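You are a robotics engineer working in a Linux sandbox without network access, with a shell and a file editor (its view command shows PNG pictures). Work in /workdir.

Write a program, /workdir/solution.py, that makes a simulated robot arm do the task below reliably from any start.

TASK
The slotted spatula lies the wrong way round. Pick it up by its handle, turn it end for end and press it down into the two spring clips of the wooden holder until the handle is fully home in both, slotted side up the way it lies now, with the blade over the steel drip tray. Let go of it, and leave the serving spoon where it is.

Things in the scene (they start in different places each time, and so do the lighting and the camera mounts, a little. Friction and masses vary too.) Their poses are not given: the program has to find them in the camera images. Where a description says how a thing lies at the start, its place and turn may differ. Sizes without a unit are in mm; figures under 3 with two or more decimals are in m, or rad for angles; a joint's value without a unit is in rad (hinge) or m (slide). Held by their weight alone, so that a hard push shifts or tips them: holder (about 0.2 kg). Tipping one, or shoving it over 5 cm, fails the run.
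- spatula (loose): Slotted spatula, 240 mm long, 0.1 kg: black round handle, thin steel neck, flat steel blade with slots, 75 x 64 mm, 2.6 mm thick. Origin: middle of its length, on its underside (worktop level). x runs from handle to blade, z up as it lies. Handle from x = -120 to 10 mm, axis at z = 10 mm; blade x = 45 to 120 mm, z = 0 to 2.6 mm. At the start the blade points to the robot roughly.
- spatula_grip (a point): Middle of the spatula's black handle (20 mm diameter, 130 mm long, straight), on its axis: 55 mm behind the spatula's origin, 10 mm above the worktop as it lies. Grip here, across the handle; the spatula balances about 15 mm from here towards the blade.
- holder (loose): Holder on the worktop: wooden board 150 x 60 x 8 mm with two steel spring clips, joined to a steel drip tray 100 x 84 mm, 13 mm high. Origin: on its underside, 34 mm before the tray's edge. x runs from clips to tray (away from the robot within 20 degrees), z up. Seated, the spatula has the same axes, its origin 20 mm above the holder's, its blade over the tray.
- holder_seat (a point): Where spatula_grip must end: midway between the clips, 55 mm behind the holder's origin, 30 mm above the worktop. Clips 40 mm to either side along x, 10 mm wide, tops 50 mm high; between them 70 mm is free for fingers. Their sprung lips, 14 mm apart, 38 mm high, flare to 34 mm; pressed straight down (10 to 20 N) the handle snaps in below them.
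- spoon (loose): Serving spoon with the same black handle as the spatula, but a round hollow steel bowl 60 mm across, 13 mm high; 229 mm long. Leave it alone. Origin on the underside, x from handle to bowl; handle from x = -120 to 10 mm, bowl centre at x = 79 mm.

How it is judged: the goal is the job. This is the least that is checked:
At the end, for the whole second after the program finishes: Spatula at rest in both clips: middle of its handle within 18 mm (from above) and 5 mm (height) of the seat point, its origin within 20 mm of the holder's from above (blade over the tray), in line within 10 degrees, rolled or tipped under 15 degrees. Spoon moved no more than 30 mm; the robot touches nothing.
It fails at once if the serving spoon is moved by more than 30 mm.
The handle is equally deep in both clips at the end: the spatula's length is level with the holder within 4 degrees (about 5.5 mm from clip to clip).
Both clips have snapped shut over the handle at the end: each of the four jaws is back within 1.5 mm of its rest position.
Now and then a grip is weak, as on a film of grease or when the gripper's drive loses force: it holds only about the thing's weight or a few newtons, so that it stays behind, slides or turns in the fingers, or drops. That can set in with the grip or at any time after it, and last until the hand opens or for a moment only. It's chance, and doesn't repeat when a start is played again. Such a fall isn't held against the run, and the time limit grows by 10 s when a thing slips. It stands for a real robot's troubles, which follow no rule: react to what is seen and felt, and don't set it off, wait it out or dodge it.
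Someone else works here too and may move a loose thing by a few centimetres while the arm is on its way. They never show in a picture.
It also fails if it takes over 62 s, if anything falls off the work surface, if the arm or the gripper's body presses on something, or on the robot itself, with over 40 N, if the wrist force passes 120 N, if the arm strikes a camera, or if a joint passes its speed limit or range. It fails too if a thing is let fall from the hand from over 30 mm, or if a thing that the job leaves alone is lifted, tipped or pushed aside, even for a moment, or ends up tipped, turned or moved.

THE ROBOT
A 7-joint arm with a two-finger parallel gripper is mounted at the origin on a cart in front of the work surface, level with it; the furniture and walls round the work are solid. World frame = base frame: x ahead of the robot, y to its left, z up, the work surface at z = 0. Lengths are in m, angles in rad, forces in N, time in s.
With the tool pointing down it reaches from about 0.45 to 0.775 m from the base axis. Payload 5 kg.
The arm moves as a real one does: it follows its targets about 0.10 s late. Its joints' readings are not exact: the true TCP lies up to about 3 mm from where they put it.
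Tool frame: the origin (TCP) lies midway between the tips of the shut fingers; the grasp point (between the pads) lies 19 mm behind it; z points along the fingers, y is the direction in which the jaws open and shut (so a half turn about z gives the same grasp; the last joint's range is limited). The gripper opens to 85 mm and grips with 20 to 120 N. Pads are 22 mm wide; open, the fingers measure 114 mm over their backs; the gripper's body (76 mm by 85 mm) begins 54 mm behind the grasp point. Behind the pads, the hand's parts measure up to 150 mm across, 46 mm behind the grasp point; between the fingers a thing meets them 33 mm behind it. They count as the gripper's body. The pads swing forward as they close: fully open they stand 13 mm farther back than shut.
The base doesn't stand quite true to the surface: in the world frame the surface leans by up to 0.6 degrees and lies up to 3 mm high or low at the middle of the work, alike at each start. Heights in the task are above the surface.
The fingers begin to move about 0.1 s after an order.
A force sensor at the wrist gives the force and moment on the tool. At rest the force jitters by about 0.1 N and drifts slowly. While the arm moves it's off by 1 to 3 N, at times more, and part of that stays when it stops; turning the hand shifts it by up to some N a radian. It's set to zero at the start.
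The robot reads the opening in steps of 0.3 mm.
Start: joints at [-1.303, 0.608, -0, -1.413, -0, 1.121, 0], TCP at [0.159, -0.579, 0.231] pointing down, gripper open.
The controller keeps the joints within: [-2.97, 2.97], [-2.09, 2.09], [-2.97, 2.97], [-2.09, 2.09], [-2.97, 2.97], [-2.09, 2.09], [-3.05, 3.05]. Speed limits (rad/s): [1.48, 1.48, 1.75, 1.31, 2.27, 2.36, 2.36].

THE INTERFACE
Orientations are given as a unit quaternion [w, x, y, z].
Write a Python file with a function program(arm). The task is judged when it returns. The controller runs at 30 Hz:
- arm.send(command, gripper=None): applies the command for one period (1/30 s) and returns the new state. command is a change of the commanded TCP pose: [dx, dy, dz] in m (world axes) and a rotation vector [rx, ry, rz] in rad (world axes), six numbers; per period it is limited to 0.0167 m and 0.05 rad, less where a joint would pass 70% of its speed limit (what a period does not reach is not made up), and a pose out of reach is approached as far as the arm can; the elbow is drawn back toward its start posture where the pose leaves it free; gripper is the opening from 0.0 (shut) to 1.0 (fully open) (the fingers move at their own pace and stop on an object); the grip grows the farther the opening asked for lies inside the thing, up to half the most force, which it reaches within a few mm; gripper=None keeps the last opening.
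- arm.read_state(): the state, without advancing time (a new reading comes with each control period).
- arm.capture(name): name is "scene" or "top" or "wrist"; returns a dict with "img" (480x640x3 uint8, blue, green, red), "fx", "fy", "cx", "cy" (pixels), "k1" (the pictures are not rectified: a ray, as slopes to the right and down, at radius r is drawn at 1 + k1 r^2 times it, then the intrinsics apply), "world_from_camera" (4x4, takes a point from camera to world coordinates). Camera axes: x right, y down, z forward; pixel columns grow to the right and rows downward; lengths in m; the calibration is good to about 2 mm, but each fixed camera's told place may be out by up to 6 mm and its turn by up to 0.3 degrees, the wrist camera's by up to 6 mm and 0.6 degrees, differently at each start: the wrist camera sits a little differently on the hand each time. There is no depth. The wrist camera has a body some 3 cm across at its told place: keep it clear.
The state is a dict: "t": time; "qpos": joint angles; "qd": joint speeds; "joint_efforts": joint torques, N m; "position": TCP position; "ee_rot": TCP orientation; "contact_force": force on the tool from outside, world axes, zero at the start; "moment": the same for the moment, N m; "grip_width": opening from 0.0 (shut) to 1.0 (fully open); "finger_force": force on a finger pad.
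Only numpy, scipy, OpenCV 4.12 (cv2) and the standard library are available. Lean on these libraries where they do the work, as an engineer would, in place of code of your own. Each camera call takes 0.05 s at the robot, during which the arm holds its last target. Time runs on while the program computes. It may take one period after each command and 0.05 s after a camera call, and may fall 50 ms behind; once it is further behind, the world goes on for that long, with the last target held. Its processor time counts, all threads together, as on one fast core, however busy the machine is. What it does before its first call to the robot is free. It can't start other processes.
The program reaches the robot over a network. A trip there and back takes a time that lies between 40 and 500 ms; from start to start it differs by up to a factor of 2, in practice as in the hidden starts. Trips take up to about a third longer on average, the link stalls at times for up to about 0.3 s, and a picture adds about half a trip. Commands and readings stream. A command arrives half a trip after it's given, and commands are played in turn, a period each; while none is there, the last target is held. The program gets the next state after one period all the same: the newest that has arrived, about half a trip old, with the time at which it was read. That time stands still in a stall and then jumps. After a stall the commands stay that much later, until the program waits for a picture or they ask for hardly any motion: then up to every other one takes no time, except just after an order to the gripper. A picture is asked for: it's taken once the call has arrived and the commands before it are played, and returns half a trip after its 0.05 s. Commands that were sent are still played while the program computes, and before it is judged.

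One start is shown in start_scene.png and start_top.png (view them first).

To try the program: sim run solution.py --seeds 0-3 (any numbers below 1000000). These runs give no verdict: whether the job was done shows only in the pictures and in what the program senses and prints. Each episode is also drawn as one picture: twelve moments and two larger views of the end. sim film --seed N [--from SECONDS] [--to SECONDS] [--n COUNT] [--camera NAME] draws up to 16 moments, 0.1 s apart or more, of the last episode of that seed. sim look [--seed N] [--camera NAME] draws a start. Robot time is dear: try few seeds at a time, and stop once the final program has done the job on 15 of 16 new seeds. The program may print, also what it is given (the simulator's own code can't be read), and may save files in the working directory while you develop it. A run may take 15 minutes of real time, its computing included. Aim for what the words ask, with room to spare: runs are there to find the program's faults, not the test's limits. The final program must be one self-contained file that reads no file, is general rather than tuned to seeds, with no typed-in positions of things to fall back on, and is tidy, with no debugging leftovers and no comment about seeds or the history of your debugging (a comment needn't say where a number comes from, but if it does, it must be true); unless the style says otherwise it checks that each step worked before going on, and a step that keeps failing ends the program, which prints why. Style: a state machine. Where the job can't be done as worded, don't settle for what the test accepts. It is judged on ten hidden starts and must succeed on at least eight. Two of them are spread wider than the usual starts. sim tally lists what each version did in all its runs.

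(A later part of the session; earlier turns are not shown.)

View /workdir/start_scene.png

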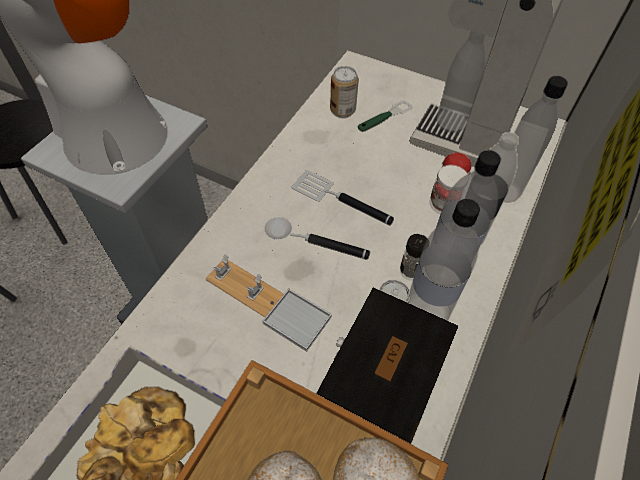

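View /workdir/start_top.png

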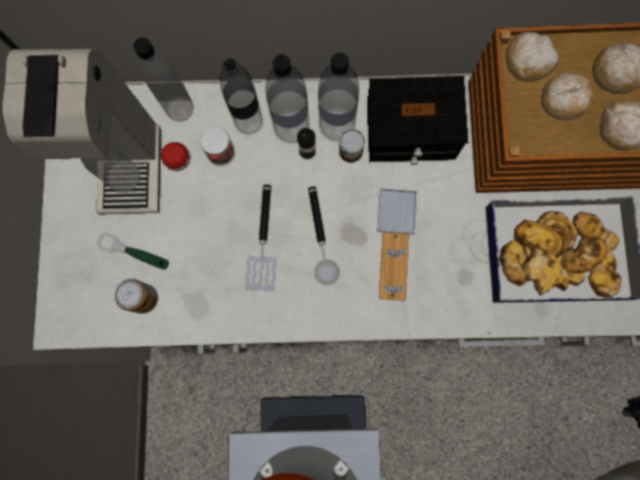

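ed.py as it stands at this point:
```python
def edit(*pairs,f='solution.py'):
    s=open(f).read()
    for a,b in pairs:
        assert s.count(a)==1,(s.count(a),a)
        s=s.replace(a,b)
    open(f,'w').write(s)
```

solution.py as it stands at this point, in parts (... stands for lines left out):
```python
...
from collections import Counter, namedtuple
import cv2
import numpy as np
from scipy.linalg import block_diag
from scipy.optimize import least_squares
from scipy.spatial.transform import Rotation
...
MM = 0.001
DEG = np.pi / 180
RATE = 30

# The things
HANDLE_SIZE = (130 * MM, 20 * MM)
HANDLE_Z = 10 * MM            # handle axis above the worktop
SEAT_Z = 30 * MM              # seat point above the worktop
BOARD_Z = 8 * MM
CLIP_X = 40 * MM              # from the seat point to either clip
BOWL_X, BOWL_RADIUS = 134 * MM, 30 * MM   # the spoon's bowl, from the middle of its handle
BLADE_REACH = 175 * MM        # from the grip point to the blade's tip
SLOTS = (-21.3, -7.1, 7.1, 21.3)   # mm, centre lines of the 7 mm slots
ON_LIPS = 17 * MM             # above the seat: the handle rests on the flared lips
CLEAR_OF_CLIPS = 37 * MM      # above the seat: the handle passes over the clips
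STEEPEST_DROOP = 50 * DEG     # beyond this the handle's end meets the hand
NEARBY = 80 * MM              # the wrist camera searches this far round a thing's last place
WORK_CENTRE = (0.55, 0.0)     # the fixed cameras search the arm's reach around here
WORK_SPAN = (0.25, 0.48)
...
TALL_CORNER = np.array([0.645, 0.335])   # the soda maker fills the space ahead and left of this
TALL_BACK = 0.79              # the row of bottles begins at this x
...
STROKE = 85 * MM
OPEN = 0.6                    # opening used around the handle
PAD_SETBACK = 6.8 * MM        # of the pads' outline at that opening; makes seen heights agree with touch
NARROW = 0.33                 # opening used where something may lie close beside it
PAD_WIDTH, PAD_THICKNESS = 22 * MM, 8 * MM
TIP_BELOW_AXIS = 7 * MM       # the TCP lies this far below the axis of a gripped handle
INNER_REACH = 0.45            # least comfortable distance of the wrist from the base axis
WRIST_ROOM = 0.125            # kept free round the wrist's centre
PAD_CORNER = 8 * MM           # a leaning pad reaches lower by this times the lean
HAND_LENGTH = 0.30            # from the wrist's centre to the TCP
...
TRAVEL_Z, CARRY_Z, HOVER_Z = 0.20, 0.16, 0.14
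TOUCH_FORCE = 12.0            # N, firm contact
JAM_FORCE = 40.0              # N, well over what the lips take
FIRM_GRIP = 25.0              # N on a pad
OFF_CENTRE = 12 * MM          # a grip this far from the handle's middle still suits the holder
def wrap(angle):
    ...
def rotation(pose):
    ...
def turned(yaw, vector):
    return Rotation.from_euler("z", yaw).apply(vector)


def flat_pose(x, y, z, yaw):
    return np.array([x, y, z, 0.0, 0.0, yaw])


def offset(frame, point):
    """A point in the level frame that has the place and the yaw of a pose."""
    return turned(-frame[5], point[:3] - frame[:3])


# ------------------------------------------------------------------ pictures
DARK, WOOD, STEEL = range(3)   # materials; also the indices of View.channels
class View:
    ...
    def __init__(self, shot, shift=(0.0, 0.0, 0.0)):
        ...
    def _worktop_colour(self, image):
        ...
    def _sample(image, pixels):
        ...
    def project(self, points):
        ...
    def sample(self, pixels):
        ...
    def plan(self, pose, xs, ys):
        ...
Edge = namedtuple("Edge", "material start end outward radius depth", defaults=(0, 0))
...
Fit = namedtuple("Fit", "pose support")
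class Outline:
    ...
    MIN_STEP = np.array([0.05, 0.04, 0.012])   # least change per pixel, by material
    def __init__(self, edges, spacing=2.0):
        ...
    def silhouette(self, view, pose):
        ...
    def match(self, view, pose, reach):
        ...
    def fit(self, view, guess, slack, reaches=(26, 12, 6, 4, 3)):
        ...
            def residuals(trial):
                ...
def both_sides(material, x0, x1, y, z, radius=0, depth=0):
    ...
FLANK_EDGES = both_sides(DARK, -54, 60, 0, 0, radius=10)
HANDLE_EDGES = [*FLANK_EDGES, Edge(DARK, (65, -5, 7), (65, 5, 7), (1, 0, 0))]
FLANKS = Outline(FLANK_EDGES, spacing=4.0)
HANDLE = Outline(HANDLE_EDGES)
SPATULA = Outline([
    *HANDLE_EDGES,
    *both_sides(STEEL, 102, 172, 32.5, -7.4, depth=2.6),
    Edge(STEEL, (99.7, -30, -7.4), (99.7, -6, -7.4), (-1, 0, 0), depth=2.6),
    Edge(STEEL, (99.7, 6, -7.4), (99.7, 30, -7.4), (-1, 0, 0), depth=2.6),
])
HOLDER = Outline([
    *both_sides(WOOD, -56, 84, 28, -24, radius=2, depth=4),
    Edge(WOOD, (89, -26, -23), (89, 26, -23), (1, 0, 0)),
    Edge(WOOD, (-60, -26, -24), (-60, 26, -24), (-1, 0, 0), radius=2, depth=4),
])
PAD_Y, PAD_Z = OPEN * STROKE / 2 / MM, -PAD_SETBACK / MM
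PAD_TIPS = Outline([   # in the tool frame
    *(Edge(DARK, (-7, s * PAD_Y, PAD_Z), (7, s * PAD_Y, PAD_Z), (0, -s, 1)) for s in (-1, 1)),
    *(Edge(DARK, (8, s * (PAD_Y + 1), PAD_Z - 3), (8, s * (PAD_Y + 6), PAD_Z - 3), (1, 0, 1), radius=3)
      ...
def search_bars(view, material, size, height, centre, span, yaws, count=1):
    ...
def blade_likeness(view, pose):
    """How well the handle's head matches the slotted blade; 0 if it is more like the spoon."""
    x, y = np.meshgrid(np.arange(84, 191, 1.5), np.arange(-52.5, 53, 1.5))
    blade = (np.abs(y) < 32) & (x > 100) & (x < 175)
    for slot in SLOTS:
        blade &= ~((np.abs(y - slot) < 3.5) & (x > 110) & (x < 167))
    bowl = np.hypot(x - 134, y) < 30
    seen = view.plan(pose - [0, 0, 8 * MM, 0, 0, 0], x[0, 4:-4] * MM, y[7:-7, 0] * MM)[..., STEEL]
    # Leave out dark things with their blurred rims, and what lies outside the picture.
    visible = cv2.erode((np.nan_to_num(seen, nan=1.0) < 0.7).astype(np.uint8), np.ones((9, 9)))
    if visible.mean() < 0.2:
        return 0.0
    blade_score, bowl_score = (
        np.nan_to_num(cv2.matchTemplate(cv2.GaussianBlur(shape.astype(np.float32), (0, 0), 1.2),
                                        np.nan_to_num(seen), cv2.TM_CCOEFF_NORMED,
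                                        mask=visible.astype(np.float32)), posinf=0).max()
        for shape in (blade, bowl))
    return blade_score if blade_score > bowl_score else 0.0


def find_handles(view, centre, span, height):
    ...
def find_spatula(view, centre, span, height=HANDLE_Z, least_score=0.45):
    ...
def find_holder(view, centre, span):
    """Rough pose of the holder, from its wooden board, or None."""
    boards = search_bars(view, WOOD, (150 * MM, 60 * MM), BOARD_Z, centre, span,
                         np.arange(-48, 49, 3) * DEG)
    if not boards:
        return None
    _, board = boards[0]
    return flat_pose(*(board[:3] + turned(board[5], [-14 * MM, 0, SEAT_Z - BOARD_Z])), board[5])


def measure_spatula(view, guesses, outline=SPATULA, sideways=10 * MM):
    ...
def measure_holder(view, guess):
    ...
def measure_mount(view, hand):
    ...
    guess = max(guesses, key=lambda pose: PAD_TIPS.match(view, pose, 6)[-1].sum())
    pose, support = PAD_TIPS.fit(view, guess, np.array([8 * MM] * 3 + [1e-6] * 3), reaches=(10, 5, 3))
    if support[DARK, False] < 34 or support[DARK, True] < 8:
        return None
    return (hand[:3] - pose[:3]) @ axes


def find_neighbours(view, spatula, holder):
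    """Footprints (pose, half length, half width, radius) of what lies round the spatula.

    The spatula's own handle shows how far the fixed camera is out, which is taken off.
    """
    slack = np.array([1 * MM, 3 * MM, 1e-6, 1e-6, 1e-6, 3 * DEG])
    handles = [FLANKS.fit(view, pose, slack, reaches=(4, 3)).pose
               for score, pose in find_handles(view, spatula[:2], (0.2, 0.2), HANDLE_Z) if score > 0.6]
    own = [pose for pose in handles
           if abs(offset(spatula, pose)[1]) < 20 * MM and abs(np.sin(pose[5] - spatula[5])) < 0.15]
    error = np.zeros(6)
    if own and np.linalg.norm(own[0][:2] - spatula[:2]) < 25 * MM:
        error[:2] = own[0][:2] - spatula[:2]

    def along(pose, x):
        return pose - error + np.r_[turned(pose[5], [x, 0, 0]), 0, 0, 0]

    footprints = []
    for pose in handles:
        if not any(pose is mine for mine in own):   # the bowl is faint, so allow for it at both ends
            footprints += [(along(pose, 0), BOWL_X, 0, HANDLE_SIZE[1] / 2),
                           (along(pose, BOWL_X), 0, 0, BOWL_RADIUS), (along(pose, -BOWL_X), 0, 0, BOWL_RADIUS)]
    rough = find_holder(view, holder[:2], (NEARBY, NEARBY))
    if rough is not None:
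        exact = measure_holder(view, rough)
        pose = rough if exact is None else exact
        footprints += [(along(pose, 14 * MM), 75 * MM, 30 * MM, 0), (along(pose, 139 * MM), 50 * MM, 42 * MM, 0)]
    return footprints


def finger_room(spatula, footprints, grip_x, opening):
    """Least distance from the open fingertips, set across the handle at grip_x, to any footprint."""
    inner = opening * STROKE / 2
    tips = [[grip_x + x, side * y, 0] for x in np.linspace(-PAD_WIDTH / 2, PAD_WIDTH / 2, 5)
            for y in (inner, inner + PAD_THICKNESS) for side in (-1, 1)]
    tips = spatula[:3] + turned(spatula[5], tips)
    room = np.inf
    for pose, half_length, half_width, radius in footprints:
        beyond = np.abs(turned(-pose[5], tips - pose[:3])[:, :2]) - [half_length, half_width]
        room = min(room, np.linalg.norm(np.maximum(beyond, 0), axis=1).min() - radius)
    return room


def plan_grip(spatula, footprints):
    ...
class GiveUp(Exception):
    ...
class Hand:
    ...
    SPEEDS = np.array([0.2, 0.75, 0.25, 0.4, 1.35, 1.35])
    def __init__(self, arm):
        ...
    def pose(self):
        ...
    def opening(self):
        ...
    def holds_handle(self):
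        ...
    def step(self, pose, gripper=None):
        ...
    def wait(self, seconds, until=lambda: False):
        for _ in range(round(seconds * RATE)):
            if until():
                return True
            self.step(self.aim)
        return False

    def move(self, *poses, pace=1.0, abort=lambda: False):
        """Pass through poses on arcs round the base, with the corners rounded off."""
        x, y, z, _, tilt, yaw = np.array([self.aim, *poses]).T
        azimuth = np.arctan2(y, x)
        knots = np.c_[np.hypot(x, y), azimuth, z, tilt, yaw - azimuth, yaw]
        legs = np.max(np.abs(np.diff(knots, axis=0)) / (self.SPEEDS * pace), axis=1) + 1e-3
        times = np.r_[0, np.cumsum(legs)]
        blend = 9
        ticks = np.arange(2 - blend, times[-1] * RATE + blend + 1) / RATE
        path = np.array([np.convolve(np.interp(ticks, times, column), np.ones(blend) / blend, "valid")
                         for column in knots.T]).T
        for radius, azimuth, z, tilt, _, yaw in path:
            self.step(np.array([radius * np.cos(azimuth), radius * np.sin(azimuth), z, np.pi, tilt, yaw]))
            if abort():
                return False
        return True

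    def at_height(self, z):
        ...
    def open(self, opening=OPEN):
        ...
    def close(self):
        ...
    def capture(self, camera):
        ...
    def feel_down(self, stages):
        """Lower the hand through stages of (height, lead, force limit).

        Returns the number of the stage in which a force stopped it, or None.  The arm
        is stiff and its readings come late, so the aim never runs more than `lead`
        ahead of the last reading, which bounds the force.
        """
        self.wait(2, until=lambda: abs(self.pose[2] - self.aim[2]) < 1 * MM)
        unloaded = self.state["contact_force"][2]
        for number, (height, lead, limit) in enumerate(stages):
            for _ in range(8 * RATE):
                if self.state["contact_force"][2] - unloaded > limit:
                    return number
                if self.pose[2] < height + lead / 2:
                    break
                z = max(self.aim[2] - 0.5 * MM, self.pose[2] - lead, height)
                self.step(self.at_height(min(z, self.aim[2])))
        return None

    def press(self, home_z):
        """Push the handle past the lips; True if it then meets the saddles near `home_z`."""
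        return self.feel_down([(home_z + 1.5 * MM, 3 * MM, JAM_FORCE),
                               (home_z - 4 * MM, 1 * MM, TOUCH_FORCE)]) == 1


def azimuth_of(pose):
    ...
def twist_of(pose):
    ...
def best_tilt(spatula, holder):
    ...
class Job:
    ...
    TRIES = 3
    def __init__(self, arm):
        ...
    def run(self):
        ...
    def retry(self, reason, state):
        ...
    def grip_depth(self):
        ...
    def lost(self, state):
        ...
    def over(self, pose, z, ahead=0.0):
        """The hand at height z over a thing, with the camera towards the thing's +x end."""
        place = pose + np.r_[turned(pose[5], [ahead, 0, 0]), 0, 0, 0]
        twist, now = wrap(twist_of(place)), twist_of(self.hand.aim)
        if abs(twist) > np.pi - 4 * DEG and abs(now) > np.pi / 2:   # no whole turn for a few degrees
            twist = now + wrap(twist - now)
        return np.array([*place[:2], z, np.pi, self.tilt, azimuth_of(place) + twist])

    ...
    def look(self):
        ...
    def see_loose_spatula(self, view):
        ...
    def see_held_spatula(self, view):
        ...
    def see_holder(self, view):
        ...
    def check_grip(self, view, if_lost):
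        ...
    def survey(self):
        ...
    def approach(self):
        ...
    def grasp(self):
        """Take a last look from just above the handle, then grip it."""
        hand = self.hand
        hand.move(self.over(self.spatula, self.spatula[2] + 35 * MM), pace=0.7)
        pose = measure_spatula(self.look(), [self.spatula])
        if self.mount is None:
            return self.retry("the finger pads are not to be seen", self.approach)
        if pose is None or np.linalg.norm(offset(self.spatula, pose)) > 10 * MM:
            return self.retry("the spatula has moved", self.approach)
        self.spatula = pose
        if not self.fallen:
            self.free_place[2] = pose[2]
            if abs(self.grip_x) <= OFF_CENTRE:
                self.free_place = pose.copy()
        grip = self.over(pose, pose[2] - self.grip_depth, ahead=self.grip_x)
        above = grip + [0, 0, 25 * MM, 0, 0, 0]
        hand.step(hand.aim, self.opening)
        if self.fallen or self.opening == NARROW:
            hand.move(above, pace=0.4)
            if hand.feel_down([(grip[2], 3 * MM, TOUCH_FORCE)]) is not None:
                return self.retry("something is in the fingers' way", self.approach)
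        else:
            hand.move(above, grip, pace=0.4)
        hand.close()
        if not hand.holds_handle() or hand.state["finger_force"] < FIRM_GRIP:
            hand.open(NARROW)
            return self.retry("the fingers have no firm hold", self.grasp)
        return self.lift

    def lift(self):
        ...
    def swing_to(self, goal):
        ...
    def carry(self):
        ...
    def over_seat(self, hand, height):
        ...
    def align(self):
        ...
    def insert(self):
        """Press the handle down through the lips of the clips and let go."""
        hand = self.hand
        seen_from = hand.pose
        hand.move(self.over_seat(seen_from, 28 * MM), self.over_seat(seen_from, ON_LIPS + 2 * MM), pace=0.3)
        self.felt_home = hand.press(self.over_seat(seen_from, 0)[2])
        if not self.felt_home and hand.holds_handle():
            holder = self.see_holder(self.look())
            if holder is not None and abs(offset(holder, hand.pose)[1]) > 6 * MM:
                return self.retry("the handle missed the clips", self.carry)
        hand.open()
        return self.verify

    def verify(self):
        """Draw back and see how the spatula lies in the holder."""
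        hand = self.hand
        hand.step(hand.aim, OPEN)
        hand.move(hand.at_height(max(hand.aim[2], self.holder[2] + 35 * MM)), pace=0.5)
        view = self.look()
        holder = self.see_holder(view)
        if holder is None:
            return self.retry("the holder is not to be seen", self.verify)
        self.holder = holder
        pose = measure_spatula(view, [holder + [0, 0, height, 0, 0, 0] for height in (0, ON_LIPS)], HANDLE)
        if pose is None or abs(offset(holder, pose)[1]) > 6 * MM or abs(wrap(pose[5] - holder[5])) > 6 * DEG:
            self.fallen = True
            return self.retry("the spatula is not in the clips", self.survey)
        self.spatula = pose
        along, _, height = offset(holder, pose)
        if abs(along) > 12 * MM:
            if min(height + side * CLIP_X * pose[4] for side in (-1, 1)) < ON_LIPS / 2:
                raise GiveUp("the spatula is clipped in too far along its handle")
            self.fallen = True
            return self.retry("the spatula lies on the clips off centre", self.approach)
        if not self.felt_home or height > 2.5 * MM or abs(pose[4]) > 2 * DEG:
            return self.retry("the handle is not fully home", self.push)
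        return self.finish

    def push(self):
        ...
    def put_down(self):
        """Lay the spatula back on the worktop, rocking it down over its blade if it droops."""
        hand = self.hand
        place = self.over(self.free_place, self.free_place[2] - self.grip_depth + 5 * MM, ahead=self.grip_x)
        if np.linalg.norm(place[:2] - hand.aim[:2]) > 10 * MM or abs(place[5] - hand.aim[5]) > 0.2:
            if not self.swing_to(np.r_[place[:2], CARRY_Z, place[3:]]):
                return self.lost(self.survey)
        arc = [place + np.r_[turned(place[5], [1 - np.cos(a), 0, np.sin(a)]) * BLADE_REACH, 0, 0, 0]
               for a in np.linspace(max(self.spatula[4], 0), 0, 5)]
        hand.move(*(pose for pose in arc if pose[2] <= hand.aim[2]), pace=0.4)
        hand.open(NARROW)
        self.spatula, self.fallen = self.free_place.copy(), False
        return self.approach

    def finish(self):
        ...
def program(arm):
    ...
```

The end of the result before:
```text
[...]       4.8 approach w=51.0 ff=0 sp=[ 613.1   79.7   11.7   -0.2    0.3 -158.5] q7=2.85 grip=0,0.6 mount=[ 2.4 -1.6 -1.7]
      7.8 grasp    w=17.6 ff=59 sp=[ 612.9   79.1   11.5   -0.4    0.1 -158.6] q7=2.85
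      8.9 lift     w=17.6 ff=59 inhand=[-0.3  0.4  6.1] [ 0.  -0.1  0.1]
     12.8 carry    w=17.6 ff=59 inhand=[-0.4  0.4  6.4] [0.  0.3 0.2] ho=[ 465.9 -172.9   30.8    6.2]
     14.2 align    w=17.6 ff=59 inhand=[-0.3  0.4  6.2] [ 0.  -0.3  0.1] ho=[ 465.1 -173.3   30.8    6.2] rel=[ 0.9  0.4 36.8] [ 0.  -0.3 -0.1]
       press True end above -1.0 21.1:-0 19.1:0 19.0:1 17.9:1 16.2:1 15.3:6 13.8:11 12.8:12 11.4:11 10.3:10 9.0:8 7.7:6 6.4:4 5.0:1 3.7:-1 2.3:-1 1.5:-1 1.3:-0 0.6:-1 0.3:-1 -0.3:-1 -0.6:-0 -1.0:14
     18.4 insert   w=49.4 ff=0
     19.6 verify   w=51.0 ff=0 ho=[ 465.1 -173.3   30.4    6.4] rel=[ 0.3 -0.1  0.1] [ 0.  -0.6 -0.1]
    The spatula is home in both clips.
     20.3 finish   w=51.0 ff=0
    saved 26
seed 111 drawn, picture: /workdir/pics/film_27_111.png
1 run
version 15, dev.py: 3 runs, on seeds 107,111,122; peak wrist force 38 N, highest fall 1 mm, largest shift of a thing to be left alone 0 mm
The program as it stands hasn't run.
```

```bash
cd /workdir; python3 - <<'E'
from ed import edit
edit(
('''        self.wait(2, until=lambda: abs(self.pose[2] - self.aim[2]) < 1 * MM)
        unloaded''','''        self.catch_up()
        unloaded'''),
('''    def move(self, *poses''','''    def catch_up(self):
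        """Wait until the readings show the hand at the height it is aimed at."""
        self.wait(1.5, until=lambda: abs(self.pose[2] - self.aim[2]) < 1 * MM)

    def move(self, *poses'''),
('''    def press(self, home_z):''','''    def lower_gently(self, z):
        """True if the hand gets down to height z without meeting anything."""
        return self.feel_down([(z, 2 * MM, TOUCH_FORCE)]) is None

    def press(self, home_z):'''),
("for _ in range(8 * RATE):","for _ in range(10 * RATE):"),
("if hand.feel_down([(grip[2], 3 * MM, TOUCH_FORCE)]) is not None:","if not hand.lower_gently(grip[2]):"),
("above = grip + [0, 0, 25 * MM, 0, 0, 0]","above = grip + [0, 0, HANDLE_SIZE[1], 0, 0, 0]"),
("if self.pose[2] < height + lead / 2:","if self.pose[2] < height + 0.7 * MM:"),
('''        self.felt_home = hand.press(self.over_seat''','''        hand.catch_up()
        if not hand.holds_handle():
            return self.lost(self.verify)
        self.felt_home = hand.press(self.over_seat'''),
('''        arc = [place + np.r_[turned(place[5], [1 - np.cos(a), 0, np.sin(a)]) * BLADE_REACH, 0, 0, 0]
               for a in np.linspace(max(self.spatula[4], 0), 0, 5)]
        hand.move(*(pose for pose in arc if pose[2] <= hand.aim[2]), pace=0.4)
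''','''        low = 5 * DEG   # from here on, fingers that had lost the handle could come down on it
        arc = [moved(place, BLADE_REACH * (1 - np.cos(droop)), up=BLADE_REACH * np.sin(droop))
               for droop in np.linspace(max(self.spatula[4], low), low, 5)]
        hand.move(*(pose for pose in arc[:-1] if pose[2] <= hand.aim[2]), arc[-1], pace=0.4)
        hand.lower_gently(place[2])
'''),
('''def offset(frame, point):''','''def moved(pose, ahead=0.0, up=0.0):
    return pose + np.r_[turned(pose[5], [ahead, 0, up]), 0, 0, 0]


def offset(frame, point):'''),
("place = pose + np.r_[turned(pose[5], [ahead, 0, 0]), 0, 0, 0]","place = moved(pose, ahead)"),
("above = grip + [0, 0, HANDLE_SIZE[1], 0, 0, 0]","above = moved(grip, up=HANDLE_SIZE[1])"),
("[holder + [0, 0, height, 0, 0, 0] for height","[moved(holder, up=height) for height"),
("view.plan(pose - [0, 0, 8 * MM, 0, 0, 0],","view.plan(moved(pose, up=-8 * MM),"),
('''    _, board = boards[0]
    return flat_pose(*(board[:3] + turned(board[5], [-14 * MM, 0, SEAT_Z - BOARD_Z])), board[5])
''','''    _, board = boards[0]
    return moved(board, -BOARD_X, up=SEAT_Z - BOARD_Z)
'''),
("BOARD_Z = 8 * MM\n","BOARD_SIZE, BOARD_X, BOARD_Z = (150 * MM, 60 * MM), 14 * MM, 8 * MM   # x: middle, from the seat\nTRAY_SIZE, TRAY_X = (100 * MM, 84 * MM), 139 * MM\n"),
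("WOOD, (150 * MM, 60 * MM), BOARD_Z, centre, span,\n                         np.arange","WOOD, BOARD_SIZE, BOARD_Z, centre, span, np.arange"),
)
s=open('solution.py').read()
a=s.index("\n    def along(pose, x):"); b=s.index("def finger_room")
s=s[:a]+'''    footprints = []
    for pose in handles:
        if not any(pose is mine for mine in own):   # the bowl is faint, so allow for it at both ends
            footprints.append(Footprint(pose - error, (2 * BOWL_X, 0), HANDLE_SIZE[1] / 2))
            footprints += [Footprint(moved(pose - error, x), (0, 0), BOWL_RADIUS) for x in (-BOWL_X, BOWL_X)]
    rough = find_holder(view, holder[:2], (NEARBY, NEARBY))
    if rough is not None:
        exact = measure_holder(view, rough)
        seat = (rough if exact is None else exact) - error
        footprints += [Footprint(moved(seat, BOARD_X), BOARD_SIZE, 0), Footprint(moved(seat, TRAY_X), TRAY_SIZE, 0)]
    return footprints


'''+s[b:]
open('solution.py','w').write(s)
edit(
('''def find_neighbours(view, spatula, holder):
    """Footprints (pose, half length, half width, radius) of what lies round the spatula.
''','''# ------------------------------------------------------- room for the fingers

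Footprint = namedtuple("Footprint", "pose size radius")   # a rectangle, grown by a radius


def find_neighbours(view, spatula, holder):
    """Footprints of the things that lie round the spatula.
'''),
('''    for pose, half_length, half_width, radius in footprints:
        beyond = np.abs(turned(-pose[5], tips - pose[:3])[:, :2]) - [half_length, half_width]''','''    for pose, size, radius in footprints:
        beyond = np.abs(turned(-pose[5], tips - pose[:3])[:, :2]) - np.divide(size, 2)'''),
)
E
cat -n solution.py; python3 -m pyflakes solution.py; awk 'length>118' solution.py
```

```text
     1	"""Turn the spatula end for end and press it into the spring clips of its holder.
     2	
     3	A fixed camera finds the things roughly.  The wrist camera then measures them by
     4	fitting their outlines to the picture, after its own place on the hand has been
     5	measured from the finger pads.  A state machine (class Job) does the work and
     6	checks each step by sight or touch.
     7	
     8	A pose is [x, y, z, roll, pitch, yaw].  The spatula's frame sits at its grip point
     9	and the holder's at its seat point, so the job is to make the two poses equal.
    10	"""
    11	from collections import Counter, namedtuple
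    12	
    13	import cv2
    14	import numpy as np
    15	from scipy.linalg import block_diag
    16	from scipy.optimize import least_squares
    17	from scipy.spatial.transform import Rotation
    18	
    19	cv2.setNumThreads(1)
    20	
    21	MM = 0.001
    22	DEG = np.pi / 180
    23	RATE = 30
    24	
    25	# The things
    26	HANDLE_SIZE = (130 * MM, 20 * MM)
    27	HANDLE_Z = 10 * MM            # handle axis above the worktop
    28	SEAT_Z = 30 * MM              # seat point above the worktop
    29	BOARD_SIZE, BOARD_X, BOARD_Z = (150 * MM, 60 * MM), 14 * MM, 8 * MM   # x: middle, from the seat
    30	TRAY_SIZE, TRAY_X = (100 * MM, 84 * MM), 139 * MM
    31	CLIP_X = 40 * MM              # from the seat point to either clip
    32	BOWL_X, BOWL_RADIUS = 134 * MM, 30 * MM   # the spoon's bowl, from the middle of its handle
    33	BLADE_REACH = 175 * MM        # from the grip point to the blade's tip
    34	SLOTS = (-21.3, -7.1, 7.1, 21.3)   # mm, centre lines of the 7 mm slots
    35	ON_LIPS = 17 * MM             # above the seat: the handle rests on the flared lips
    36	CLEAR_OF_CLIPS = 37 * MM      # above the seat: the handle passes over the clips
    37	STEEPEST_DROOP = 50 * DEG     # beyond this the handle's end meets the hand
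    38	NEARBY = 80 * MM              # the wrist camera searches this far round a thing's last place
    39	WORK_CENTRE = (0.55, 0.0)     # the fixed cameras search the arm's reach around here
    40	WORK_SPAN = (0.25, 0.48)
    41	
    42	# The workplace: fittings that stand as high as the wrist
    43	TALL_CORNER = np.array([0.645, 0.335])   # the soda maker fills the space ahead and left of this
    44	TALL_BACK = 0.79              # the row of bottles begins at this x
    45	
    46	# The robot
    47	STROKE = 85 * MM
    48	OPEN = 0.6                    # opening used around the handle
    49	PAD_SETBACK = 6.8 * MM        # of the pads' outline at that opening; makes seen heights agree with touch
    50	NARROW = 0.33                 # opening used where something may lie close beside it
    51	PAD_WIDTH, PAD_THICKNESS = 22 * MM, 8 * MM
    52	TIP_BELOW_AXIS = 7 * MM       # the TCP lies this far below the axis of a gripped handle
    53	INNER_REACH = 0.45            # least comfortable distance of the wrist from the base axis
    54	WRIST_ROOM = 0.125            # kept free round the wrist's centre
    55	PAD_CORNER = 8 * MM           # a leaning pad reaches lower by this times the lean
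    56	HAND_LENGTH = 0.30            # from the wrist's centre to the TCP
    57	
    58	# The job
    59	TRAVEL_Z, CARRY_Z, HOVER_Z = 0.20, 0.16, 0.14
    60	TOUCH_FORCE = 12.0            # N, firm contact
    61	JAM_FORCE = 40.0              # N, well over what the lips take
    62	FIRM_GRIP = 25.0              # N on a pad
    63	OFF_CENTRE = 12 * MM          # a grip this far from the handle's middle still suits the holder
    64	
    65	
    66	def wrap(angle):
    67	    return (angle + np.pi) % (2 * np.pi) - np.pi
    68	
    69	
    70	def rotation(pose):
    71	    return Rotation.from_euler("xyz", pose[3:]).as_matrix()
    72	
    73	
    74	def turned(yaw, vector):
    75	    return Rotation.from_euler("z", yaw).apply(vector)
    76	
    77	
    78	def flat_pose(x, y, z, yaw):
    79	    return np.array([x, y, z, 0.0, 0.0, yaw])
    80	
    81	
    82	def moved(pose, ahead=0.0, up=0.0):
    83	    return pose + np.r_[turned(pose[5], [ahead, 0, up]), 0, 0, 0]
    84	
    85	
    86	def offset(frame, point):
    87	    """A point in the level frame that has the place and the yaw of a pose."""
    88	    return turned(-frame[5], point[:3] - frame[:3])
    89	
    90	
    91	# ------------------------------------------------------------------ pictures
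    92	
    93	DARK, WOOD, STEEL = range(3)   # materials; also the indices of View.channels
    94	
    95	
    96	class View:
    97	    """A picture with its camera model, and a channel in which each material is high."""
    98	
    99	    def __init__(self, shot, shift=(0.0, 0.0, 0.0)):
   100	        self.axes = shot["world_from_camera"][:3, :3]
   101	        self.eye = shot["world_from_camera"][:3, 3] + shift
   102	        self.focal = np.array([shot["fx"], shot["fy"]])
   103	        self.centre = np.array([shot["cx"], shot["cy"]])
   104	        self.k1 = shot["k1"]
   105	        image = cv2.GaussianBlur(shot["img"].astype(np.float32), (0, 0), 0.7)
   106	        blue, green, red = cv2.split(image / self._worktop_colour(image))
   107	        grey = (blue + green + red) / 3
   108	        self.channels = cv2.merge([1 - grey, (red - blue) / (grey + 0.1), 1 - red])
   109	
   110	    def _worktop_colour(self, image):
   111	        """The worktop is the commonest of the brighter colours in the work area."""
   112	        axes = [c + np.linspace(-s, s, 80) for c, s in zip(WORK_CENTRE, WORK_SPAN)]
   113	        pixels = self.project(np.stack([*np.meshgrid(*axes), np.zeros((80, 80))], -1))
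   114	        colours = self._sample(image, pixels).reshape(-1, 3)
   115	        colours = colours[np.isfinite(colours[:, 0])]
   116	        if len(colours) < 20:
   117	            colours = image[::8, ::8].reshape(-1, 3)
   118	        light = colours.min(axis=1)
   119	        return np.median(colours[light >= np.percentile(light, 60)], axis=0)
   120	
   121	    @staticmethod
   122	    def _sample(image, pixels):
   123	        return cv2.remap(image, pixels.astype(np.float32), None, cv2.INTER_LINEAR,
   124	                         borderValue=(np.nan,) * 3)
   125	
   126	    def project(self, points):
   127	        local = (points - self.eye) @ self.axes
   128	        slopes = local[..., :2] / np.maximum(local[..., 2:], 1e-3)
   129	        radius2 = np.minimum((slopes ** 2).sum(-1, keepdims=True), 1.5)
   130	        return slopes * (1 + self.k1 * radius2) * self.focal + self.centre
   131	
   132	    def sample(self, pixels):
   133	        """The channels at a 2-D array of pixels; NaN outside the picture."""
   134	        return self._sample(self.channels, pixels)
   135	
   136	    def plan(self, pose, xs, ys):
   137	        """The channels on a grid in a pose's x-y plane, x along the rows."""
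   138	        grid = np.stack([*np.meshgrid(xs, ys), np.zeros((len(ys), len(xs)))], -1)
   139	        return self.sample(self.project(grid @ rotation(pose).T + pose[:3]))
   140	
   141	
   142	# -------------------------------------------------------------- outline fits
   143	
   144	Edge = namedtuple("Edge", "material start end outward radius depth", defaults=(0, 0))
   145	Edge.__doc__ = """A straight stretch of outline, in mm: the flank of a rod of some radius.
   146	A side face of some depth below it takes over when the camera can see that face."""
   147	Fit = namedtuple("Fit", "pose support")
   148	
   149	
   150	class Outline:
   151	    """A thing's edges, as points that can be fitted to the edges in a picture."""
   152	
   153	    MIN_STEP = np.array([0.05, 0.04, 0.012])   # least change per pixel, by material
   154	
   155	    def __init__(self, edges, spacing=2.0):
   156	        rows = []
   157	        for edge in edges:
   158	            start, end = np.array(edge.start, float), np.array(edge.end, float)
   159	            length = np.linalg.norm(end - start)
   160	            for point in np.linspace(start, end, int(length / spacing) + 2):
   161	                rows.append((point * MM, (end - start) / length, edge.outward,
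   162	                             [edge.radius * MM], [edge.depth * MM], edge.material,
   163	                             abs(end[0] - start[0]) < 1))
   164	        (self.points, self.along, self.outward, self.radius, self.depth,
   165	         self.material, self.crosswise) = map(np.array, zip(*rows))
   166	        self.tolerance = np.where(self.crosswise, 3.0, 1.0)   # pixels; ends are less sharply defined
   167	
   168	    def silhouette(self, view, pose):
   169	        """The points seen from the camera, in the thing's frame, and their outward normals."""
   170	        sight = (view.eye - pose[:3]) @ rotation(pose) - self.points
   171	        normal = np.cross(self.along, sight)
   172	        normal /= np.linalg.norm(normal, axis=1, keepdims=True)
   173	        normal *= np.sign((normal * self.outward).sum(1, keepdims=True))
   174	        face_seen = (sight * self.outward).sum(1, keepdims=True) > 0
   175	        return self.points + self.radius * normal - face_seen * self.depth * [0, 0, 1], normal
   176	
   177	    def match(self, view, pose, reach):
   178	        """Search up to `reach` pixels across the outline for the picture's edge."""
   179	        points, normal = self.silhouette(view, pose)
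   180	        axes = rotation(pose)
   181	        pixels, ahead, outside = (view.project((points + step * MM) @ axes.T + pose[:3])
   182	                                  for step in (0, self.along, normal))
   183	        across = (ahead - pixels)[:, ::-1] * [1, -1]
   184	        across *= np.sign((across * (outside - pixels)).sum(1, keepdims=True))
   185	        across /= np.linalg.norm(across, axis=1, keepdims=True) + 1e-9
   186	        steps = np.arange(-reach - 2, reach + 3.0)
   187	        profiles = view.sample(pixels[:, None] + across[:, None] * steps[:, None])
   188	        rows = np.arange(len(points))
   189	        values, darkness = profiles[rows, :, self.material], profiles[..., DARK]
   190	        slope = (values[:, :-2] - values[:, 2:]) / 2
   191	        slope[self.material == STEEL] = np.abs(slope[self.material == STEEL])
   192	        hidden = np.maximum(darkness[:, :-2], darkness[:, 2:]) > 0.7
   193	        slope[hidden & (self.material != DARK)[:, None]] = 0
   194	        slope = np.nan_to_num(slope)
   195	        peaks = slope[:, 1:-1] * (slope[:, 1:-1] >= np.maximum(slope[:, :-2], slope[:, 2:]))
   196	        peak = 1 + np.argmax(peaks / (1 + 0.5 * (steps[2:-2] / reach) ** 2), axis=1)   # prefer near ones
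   197	        before, top, after = (slope[rows, peak + k] for k in (-1, 0, 1))
   198	        found = peaks[rows, peak - 1] > self.MIN_STEP[self.material]
   199	        distance = steps[peak + 1] + 0.5 * (after - before) / np.maximum(2 * top - before - after, 1e-6)
   200	        return points, pixels + across * distance[:, None], across, distance, found
   201	
   202	    def fit(self, view, guess, slack, reaches=(26, 12, 6, 4, 3)):
   203	        """Refine a pose; `slack` says how far it may plausibly move along, across, up and in its angles.
   204	
   205	        The support counts the points that lie on an edge, by (material, crosswise).
   206	        """
   207	        basis = block_diag(rotation(flat_pose(0, 0, 0, guess[5])), np.eye(3)) * slack
   208	        change = np.zeros(6)
   209	        for reach in reaches:
   210	            points, targets, across, _, found = self.match(view, guess + basis @ change, reach)
   211	            scatter = np.maximum(reach / 4, self.tolerance / 2)
   212	            if reach > 4:   # steel is faint, and its edges lie close together
   213	                found &= self.material != STEEL
   214	
   215	            def residuals(trial):
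   216	                pose = guess + basis @ trial
   217	                pixels = view.project(points[found] @ rotation(pose).T + pose[:3])
   218	                miss = ((pixels - targets[found]) * across[found]).sum(1) / scatter[found]
   219	                return np.r_[np.sign(miss) * np.sqrt(np.log1p(miss ** 2)), trial]
   220	
   221	            change = least_squares(residuals, change, method="lm", xtol=1e-3, ftol=1e-3, max_nfev=70).x
   222	        pose = guess + basis @ change
   223	        *_, distance, found = self.match(view, pose, 3)
   224	        good = found & (np.abs(distance) < self.tolerance)
   225	        return Fit(pose, Counter(zip(self.material[good].tolist(), self.crosswise[good].tolist())))
   226	
   227	
   228	def both_sides(material, x0, x1, y, z, radius=0, depth=0):
   229	    return [Edge(material, (x0, s * y, z), (x1, s * y, z), (0, s, 0), radius, depth) for s in (-1, 1)]
   230	
   231	
   232	FLANK_EDGES = both_sides(DARK, -54, 60, 0, 0, radius=10)
   233	HANDLE_EDGES = [*FLANK_EDGES, Edge(DARK, (65, -5, 7), (65, 5, 7), (1, 0, 0))]
   234	FLANKS = Outline(FLANK_EDGES, spacing=4.0)
   235	HANDLE = Outline(HANDLE_EDGES)
   236	SPATULA = Outline([
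   237	    *HANDLE_EDGES,
   238	    *both_sides(STEEL, 102, 172, 32.5, -7.4, depth=2.6),
   239	    Edge(STEEL, (99.7, -30, -7.4), (99.7, -6, -7.4), (-1, 0, 0), depth=2.6),
   240	    Edge(STEEL, (99.7, 6, -7.4), (99.7, 30, -7.4), (-1, 0, 0), depth=2.6),
   241	])
   242	HOLDER = Outline([
   243	    *both_sides(WOOD, -56, 84, 28, -24, radius=2, depth=4),
   244	    Edge(WOOD, (89, -26, -23), (89, 26, -23), (1, 0, 0)),
   245	    Edge(WOOD, (-60, -26, -24), (-60, 26, -24), (-1, 0, 0), radius=2, depth=4),
   246	])
   247	PAD_Y, PAD_Z = OPEN * STROKE / 2 / MM, -PAD_SETBACK / MM
   248	PAD_TIPS = Outline([   # in the tool frame
   249	    *(Edge(DARK, (-7, s * PAD_Y, PAD_Z), (7, s * PAD_Y, PAD_Z), (0, -s, 1)) for s in (-1, 1)),
   250	    *(Edge(DARK, (8, s * (PAD_Y + 1), PAD_Z - 3), (8, s * (PAD_Y + 6), PAD_Z - 3), (1, 0, 1), radius=3)
   251	      for s in (-1, 1)),
   252	], spacing=0.7)
   253	
   254	
   255	# ---------------------------------------------------------- finding the things
   256	
   257	def search_bars(view, material, size, height, centre, span, yaws, count=1):
   258	    """(score, pose) of the rectangles that best match a patch of a material with none around it."""
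   259	    cell, rim = 3 * MM, 12 * MM
   260	    half = int((size[0] / 2 + 2 * rim) / cell)
   261	    xs, ys = (cell * np.arange(-n, n + 1) for n in (int(s / cell) + half for s in span))
   262	    plan = view.plan(flat_pose(*centre, height, 0), xs, ys)
   263	    if material == DARK:
   264	        evidence = np.clip((plan[..., DARK] - 0.45) / 0.1, -1, 1)
   265	    else:
   266	        evidence = np.clip((plan[..., WOOD] - 0.25) / 0.1, -1, 1) * (plan[..., DARK] < 0.6)
   267	    evidence = np.nan_to_num(evidence)
   268	    gx, gy = np.meshgrid(*[cell * np.arange(-half, half + 1)] * 2)
   269	    scores = []
   270	    for yaw in yaws:
   271	        beyond = np.maximum(np.abs(gx * np.cos(yaw) + gy * np.sin(yaw)) - size[0] / 2,
   272	                            np.abs(gy * np.cos(yaw) - gx * np.sin(yaw)) - size[1] / 2)
< truncated lines 273-618 >
...ce = moved(pose, ahead)
   619	        twist, now = wrap(twist_of(place)), twist_of(self.hand.aim)
   620	        if abs(twist) > np.pi - 4 * DEG and abs(now) > np.pi / 2:   # no whole turn for a few degrees
   621	            twist = now + wrap(twist - now)
   622	        return np.array([*place[:2], z, np.pi, self.tilt, azimuth_of(place) + twist])
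   623	
   624	    # Looking
   625	
   626	    def look(self):
   627	        """A wrist picture; the first that shows the open pads well measures the camera's mount."""
   628	        shot = self.hand.capture("wrist")
   629	        if self.mount is None:
   630	            self.mount = measure_mount(View(shot), self.hand.pose)
   631	        return View(shot, 0.0 if self.mount is None else rotation(self.hand.pose) @ self.mount)
   632	
   633	    def see_loose_spatula(self, view):
   634	        """The spatula near where it was last seen, on the worktop or lying on something."""
   635	        for height in (HANDLE_Z, SEAT_Z + 10 * MM):
   636	            rough = find_spatula(view, self.spatula[:2], (NEARBY, NEARBY), height, least_score=0.3)
   637	            pose = None if rough is None else measure_spatula(view, [rough])
   638	            if pose is not None:
   639	                return pose
   640	        return None
   641	
   642	    def see_held_spatula(self, view):
   643	        """The spatula in the fingers, where it may have slid or tipped."""
   644	        hand = self.hand.pose
   645	        place = hand[:3] + turned(hand[5], [-self.grip_x, 0, self.grip_depth])
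   646	        guesses = [np.r_[place, 0, droop * DEG, hand[5]] for droop in (0, 12, 24, 36, 48, -12)]
   647	        return measure_spatula(view, guesses, HANDLE, sideways=1 * MM)
   648	
   649	    def see_holder(self, view):
   650	        rough = find_holder(view, self.holder[:2], (NEARBY, NEARBY))
   651	        return None if rough is None else measure_holder(view, rough)
   652	
   653	    def check_grip(self, view, if_lost):
   654	        """None if the spatula sits well in the fingers; otherwise the state that mends it."""
   655	        if not self.hand.holds_handle():
   656	            return self.lost(if_lost)
   657	        pose = self.see_held_spatula(view)
   658	        if pose is None:
   659	            self.spatula[4] = STEEPEST_DROOP
   660	            return self.retry("the spatula is not to be seen in the fingers", self.put_down)
   661	        self.spatula = pose
   662	        along, _, height = offset(self.hand.pose, pose)
   663	        if abs(along) > OFF_CENTRE + 3 * MM or not -3.5 * MM < height - self.grip_depth < 7 * MM or abs(pose[4]) > 2.5 * DEG:
   664	            return self.retry("the spatula shifted in the fingers", self.put_down)
   665	        return None
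   666	
   667	    # States
   668	
   669	    def survey(self):
   670	        """Find both things roughly; swing the arm aside if it hides them."""
   671	        hand = self.hand
   672	        hand.step(hand.aim, OPEN)
   673	        if hand.aim[2] < TRAVEL_Z:
   674	            hand.move(hand.at_height(TRAVEL_Z))
   675	        spatula, holder = None, self.holder
   676	        for camera in ("scene", "top", "wrist"):
   677	            view = View(hand.capture(camera))
   678	            if spatula is None:
   679	                spatula = find_spatula(view, WORK_CENTRE, WORK_SPAN)
   680	            if holder is None:
   681	                holder = find_holder(view, WORK_CENTRE, WORK_SPAN)
   682	            if spatula is not None and holder is not None:
   683	                self.spatula, self.holder = spatula, holder
   684	                self.tilt = best_tilt(spatula, holder)
   685	                if self.free_place is None:
   686	                    self.free_place = spatula.copy()
   687	                return self.approach
   688	        aside = max(-0.6, azimuth_of(self.start) - azimuth_of(hand.aim))
   689	        hand.move(np.r_[turned(aside, hand.aim[:3]), np.pi, 0, hand.aim[5] + aside])
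   690	        return self.retry("the spatula or the holder is not to be seen", self.survey)
   691	
   692	    def approach(self):
   693	        """Go over the spatula, measure it and choose a grip that touches nothing else."""
   694	        hand = self.hand
   695	        if hand.aim[2] < 2 * HANDLE_Z:   # open the fingers only above the handles
   696	            hand.move(hand.at_height(SEAT_Z), pace=0.5)
   697	        hand.step(hand.aim, OPEN)
   698	        hover = self.over(self.spatula, HOVER_Z, ahead=40 * MM)   # with the blade in view
   699	        if np.linalg.norm(hover[:2] - hand.aim[:2]) < NEARBY and abs(hover[5] - hand.aim[5]) < 1:
   700	            hand.move(hand.at_height(HOVER_Z), hover)
   701	        else:
   702	            hand.move(hand.at_height(max(hand.aim[2], TRAVEL_Z)), np.r_[hover[:2], TRAVEL_Z, hover[3:]], hover)
   703	        pose = self.see_loose_spatula(self.look())
   704	        if pose is None:
   705	            return self.retry("the spatula is not under the hand", self.survey)
   706	        self.spatula = pose
   707	        self.tilt = best_tilt(pose, self.holder)
   708	        plan = plan_grip(pose, find_neighbours(View(hand.capture("scene")), pose, self.holder))
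   709	        if plan is None:
   710	            return self.retry("there is no room for the fingers", self.approach)
   711	        self.grip_x, self.opening = plan
   712	        return self.grasp
   713	
   714	    def grasp(self):
   715	        """Take a last look from just above the handle, then grip it."""
   716	        hand = self.hand
   717	        hand.move(self.over(self.spatula, self.spatula[2] + 35 * MM), pace=0.7)
   718	        pose = measure_spatula(self.look(), [self.spatula])
   719	        if self.mount is None:
   720	            return self.retry("the finger pads are not to be seen", self.approach)
   721	        if pose is None or np.linalg.norm(offset(self.spatula, pose)) > 10 * MM:
   722	            return self.retry("the spatula has moved", self.approach)
   723	        self.spatula = pose
   724	        if not self.fallen:
   725	            self.free_place[2] = pose[2]
   726	            if abs(self.grip_x) <= OFF_CENTRE:
   727	                self.free_place = pose.copy()
   728	        grip = self.over(pose, pose[2] - self.grip_depth, ahead=self.grip_x)
   729	        above = moved(grip, up=HANDLE_SIZE[1])
   730	        hand.step(hand.aim, self.opening)
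   731	        if self.fallen or self.opening == NARROW:
   732	            hand.move(above, pace=0.4)
   733	            if not hand.lower_gently(grip[2]):
   734	                return self.retry("something is in the fingers' way", self.approach)
   735	        else:
   736	            hand.move(above, grip, pace=0.4)
   737	        hand.close()
   738	        if not hand.holds_handle() or hand.state["finger_force"] < FIRM_GRIP:
   739	            hand.open(NARROW)
   740	            return self.retry("the fingers have no firm hold", self.grasp)
   741	        return self.lift
   742	
   743	    def lift(self):
   744	        """Raise the spatula a little and see that it came along, level."""
   745	        hand = self.hand
   746	        hand.move(hand.at_height(hand.aim[2] + 25 * MM), pace=0.5)
   747	        if abs(self.grip_x) > OFF_CENTRE:
   748	            return self.retry("the handle's middle was hemmed in", self.put_down)
   749	        return self.check_grip(self.look(), if_lost=self.approach) or self.carry
   750	
   751	    def swing_to(self, goal):
   752	        """Carry the spatula to a pose, turning it over the middle of the worktop."""
   753	        hand = self.hand
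   754	        first, last = hand.at_height(CARRY_Z), goal
   755	        twists = [twist_of(first), twist_of(last)]
   756	        path = [first, last]
   757	        if abs(twists[1] - twists[0]) > np.pi / 3:
   758	            side = np.sign(sum(twists))   # the side that the blade sweeps over
   759	            y = side * np.clip(side * (first[1] + last[1]) / 2, -0.25, 0.05)
   760	            x = np.clip((first[0] + last[0]) / 2, 0.48, 0.54)
   761	            path[1:1] = [np.array([x, y, CARRY_Z, np.pi, self.tilt, np.arctan2(y, x) + twist])
   762	                         for twist in np.interp([0.25, 0.75], [0, 1], twists)]
   763	        return hand.move(*path, abort=lambda: not hand.holds_handle())
   764	
   765	    def carry(self):
   766	        """Turn the spatula end for end, bring it over the holder and measure both."""
   767	        if not self.swing_to(self.over(self.holder, CARRY_Z, ahead=0.1 * self.tilt)):
   768	            return self.lost(self.survey)
   769	        view = self.look()
   770	        mend = self.check_grip(view, if_lost=self.verify)
   771	        if mend:
   772	            return mend
   773	        pose = self.see_holder(view)
   774	        if pose is None:
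   775	            pose = find_holder(View(self.hand.capture("scene")), WORK_CENTRE, WORK_SPAN)
   776	            self.holder = self.holder if pose is None else pose
   777	            return self.retry("the holder is not under the hand", self.carry)
   778	        self.holder = pose
   779	        return self.align
   780	
   781	    def over_seat(self, hand, height):
   782	        """The pose that puts the spatula, as seen from the pose `hand`, in line above its seat."""
   783	        turn = wrap(self.holder[5] - self.spatula[5])
   784	        place = self.holder[:3] + [0, 0, height] + turned(turn, hand[:3] - self.spatula[:3])
   785	        return np.r_[place, np.pi, self.tilt, hand[5] + turn]
   786	
   787	    def align(self):
   788	        """Hold the handle just above the clips and look again, until the two are in line."""
   789	        hand = self.hand
   790	        for _ in range(self.TRIES):
   791	            hand.move(self.over_seat(hand.pose, CLEAR_OF_CLIPS), pace=0.7)
   792	            view = self.look()
   793	            mend = self.check_grip(view, if_lost=self.verify)
   794	            if mend:
   795	                return mend
   796	            pose = self.see_holder(view)
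   797	            if pose is None:
   798	                break
   799	            self.holder = pose
   800	            along, across, _ = offset(pose, self.spatula)
   801	            if abs(along) < 6 * MM and abs(across) < 3 * MM and abs(wrap(self.spatula[5] - pose[5])) < 2 * DEG:
   802	                return self.insert
   803	        return self.retry("the handle does not come in line with the clips", self.carry)
   804	
   805	    def insert(self):
   806	        """Press the handle down through the lips of the clips and let go."""
   807	        hand = self.hand
   808	        seen_from = hand.pose
   809	        hand.move(self.over_seat(seen_from, 28 * MM), self.over_seat(seen_from, ON_LIPS + 2 * MM), pace=0.3)
   810	        hand.catch_up()
   811	        if not hand.holds_handle():
   812	            return self.lost(self.verify)
   813	        self.felt_home = hand.press(self.over_seat(seen_from, 0)[2])
   814	        if not self.felt_home and hand.holds_handle():
   815	            holder = self.see_holder(self.look())
   816	            if holder is not None and abs(offset(holder, hand.pose)[1]) > 6 * MM:
   817	                return self.retry("the handle missed the clips", self.carry)
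   818	        hand.open()
   819	        return self.verify
   820	
   821	    def verify(self):
   822	        """Draw back and see how the spatula lies in the holder."""
   823	        hand = self.hand
   824	        hand.step(hand.aim, OPEN)
   825	        hand.move(hand.at_height(max(hand.aim[2], self.holder[2] + 35 * MM)), pace=0.5)
   826	        view = self.look()
   827	        holder = self.see_holder(view)
   828	        if holder is None:
   829	            return self.retry("the holder is not to be seen", self.verify)
   830	        self.holder = holder
   831	        pose = measure_spatula(view, [moved(holder, up=height) for height in (0, ON_LIPS)], HANDLE)
   832	        if pose is None or abs(offset(holder, pose)[1]) > 6 * MM or abs(wrap(pose[5] - holder[5])) > 6 * DEG:
   833	            self.fallen = True
   834	            return self.retry("the spatula is not in the clips", self.survey)
   835	        self.spatula = pose
   836	        along, _, height = offset(holder, pose)
   837	        if abs(along) > 12 * MM:
   838	            if min(height + side * CLIP_X * pose[4] for side in (-1, 1)) < ON_LIPS / 2:
   839	                raise GiveUp("the spatula is clipped in too far along its handle")
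   840	            self.fallen = True
   841	            return self.retry("the spatula lies on the clips off centre", self.approach)
   842	        if not self.felt_home or height > 2.5 * MM or abs(pose[4]) > 2 * DEG:
   843	            return self.retry("the handle is not fully home", self.push)
   844	        return self.finish
   845	
   846	    def push(self):
   847	        """Press on the handle between the clips with shut fingers, which needs no grip."""
   848	        hand = self.hand
   849	        above_axis = HANDLE_Z + PAD_CORNER * abs(self.tilt)
   850	        hand.move(self.over(self.holder, hand.aim[2]))
   851	        hand.close()
   852	        hand.move(hand.at_height(self.spatula[2] + above_axis + 5 * MM), pace=0.3)
   853	        self.felt_home = hand.press(self.holder[2] + above_axis)
   854	        hand.move(hand.at_height(hand.aim[2] + 15 * MM), pace=0.5)
   855	        hand.open()
   856	        return self.verify
   857	
   858	    def put_down(self):
   859	        """Lay the spatula back on the worktop, rocking it down over its blade if it droops."""
   860	        hand = self.hand
   861	        place = self.over(self.free_place, self.free_place[2] - self.grip_depth + 5 * MM, ahead=self.grip_x)
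   862	        if np.linalg.norm(place[:2] - hand.aim[:2]) > 10 * MM or abs(place[5] - hand.aim[5]) > 0.2:
   863	            if not self.swing_to(np.r_[place[:2], CARRY_Z, place[3:]]):
   864	                return self.lost(self.survey)
   865	        low = 5 * DEG   # from here on, fingers that had lost the handle could come down on it
   866	        arc = [moved(place, BLADE_REACH * (1 - np.cos(droop)), up=BLADE_REACH * np.sin(droop))
   867	               for droop in np.linspace(max(self.spatula[4], low), low, 5)]
   868	        hand.move(*(pose for pose in arc[:-1] if pose[2] <= hand.aim[2]), arc[-1], pace=0.4)
   869	        hand.lower_gently(place[2])
   870	        hand.open(NARROW)
   871	        self.spatula, self.fallen = self.free_place.copy(), False
   872	        return self.approach
   873	
   874	    def finish(self):
   875	        self.hand.move(self.hand.at_height(HOVER_Z))
   876	        print("The spatula is home in both clips.")
   877	
   878	
   879	def program(arm):
   880	    Job(arm).run()
        if abs(along) > OFF_CENTRE + 3 * MM or not -3.5 * MM < height - self.grip_depth < 7 * MM or abs(pose[4]) > 2.5 * DEG:
```

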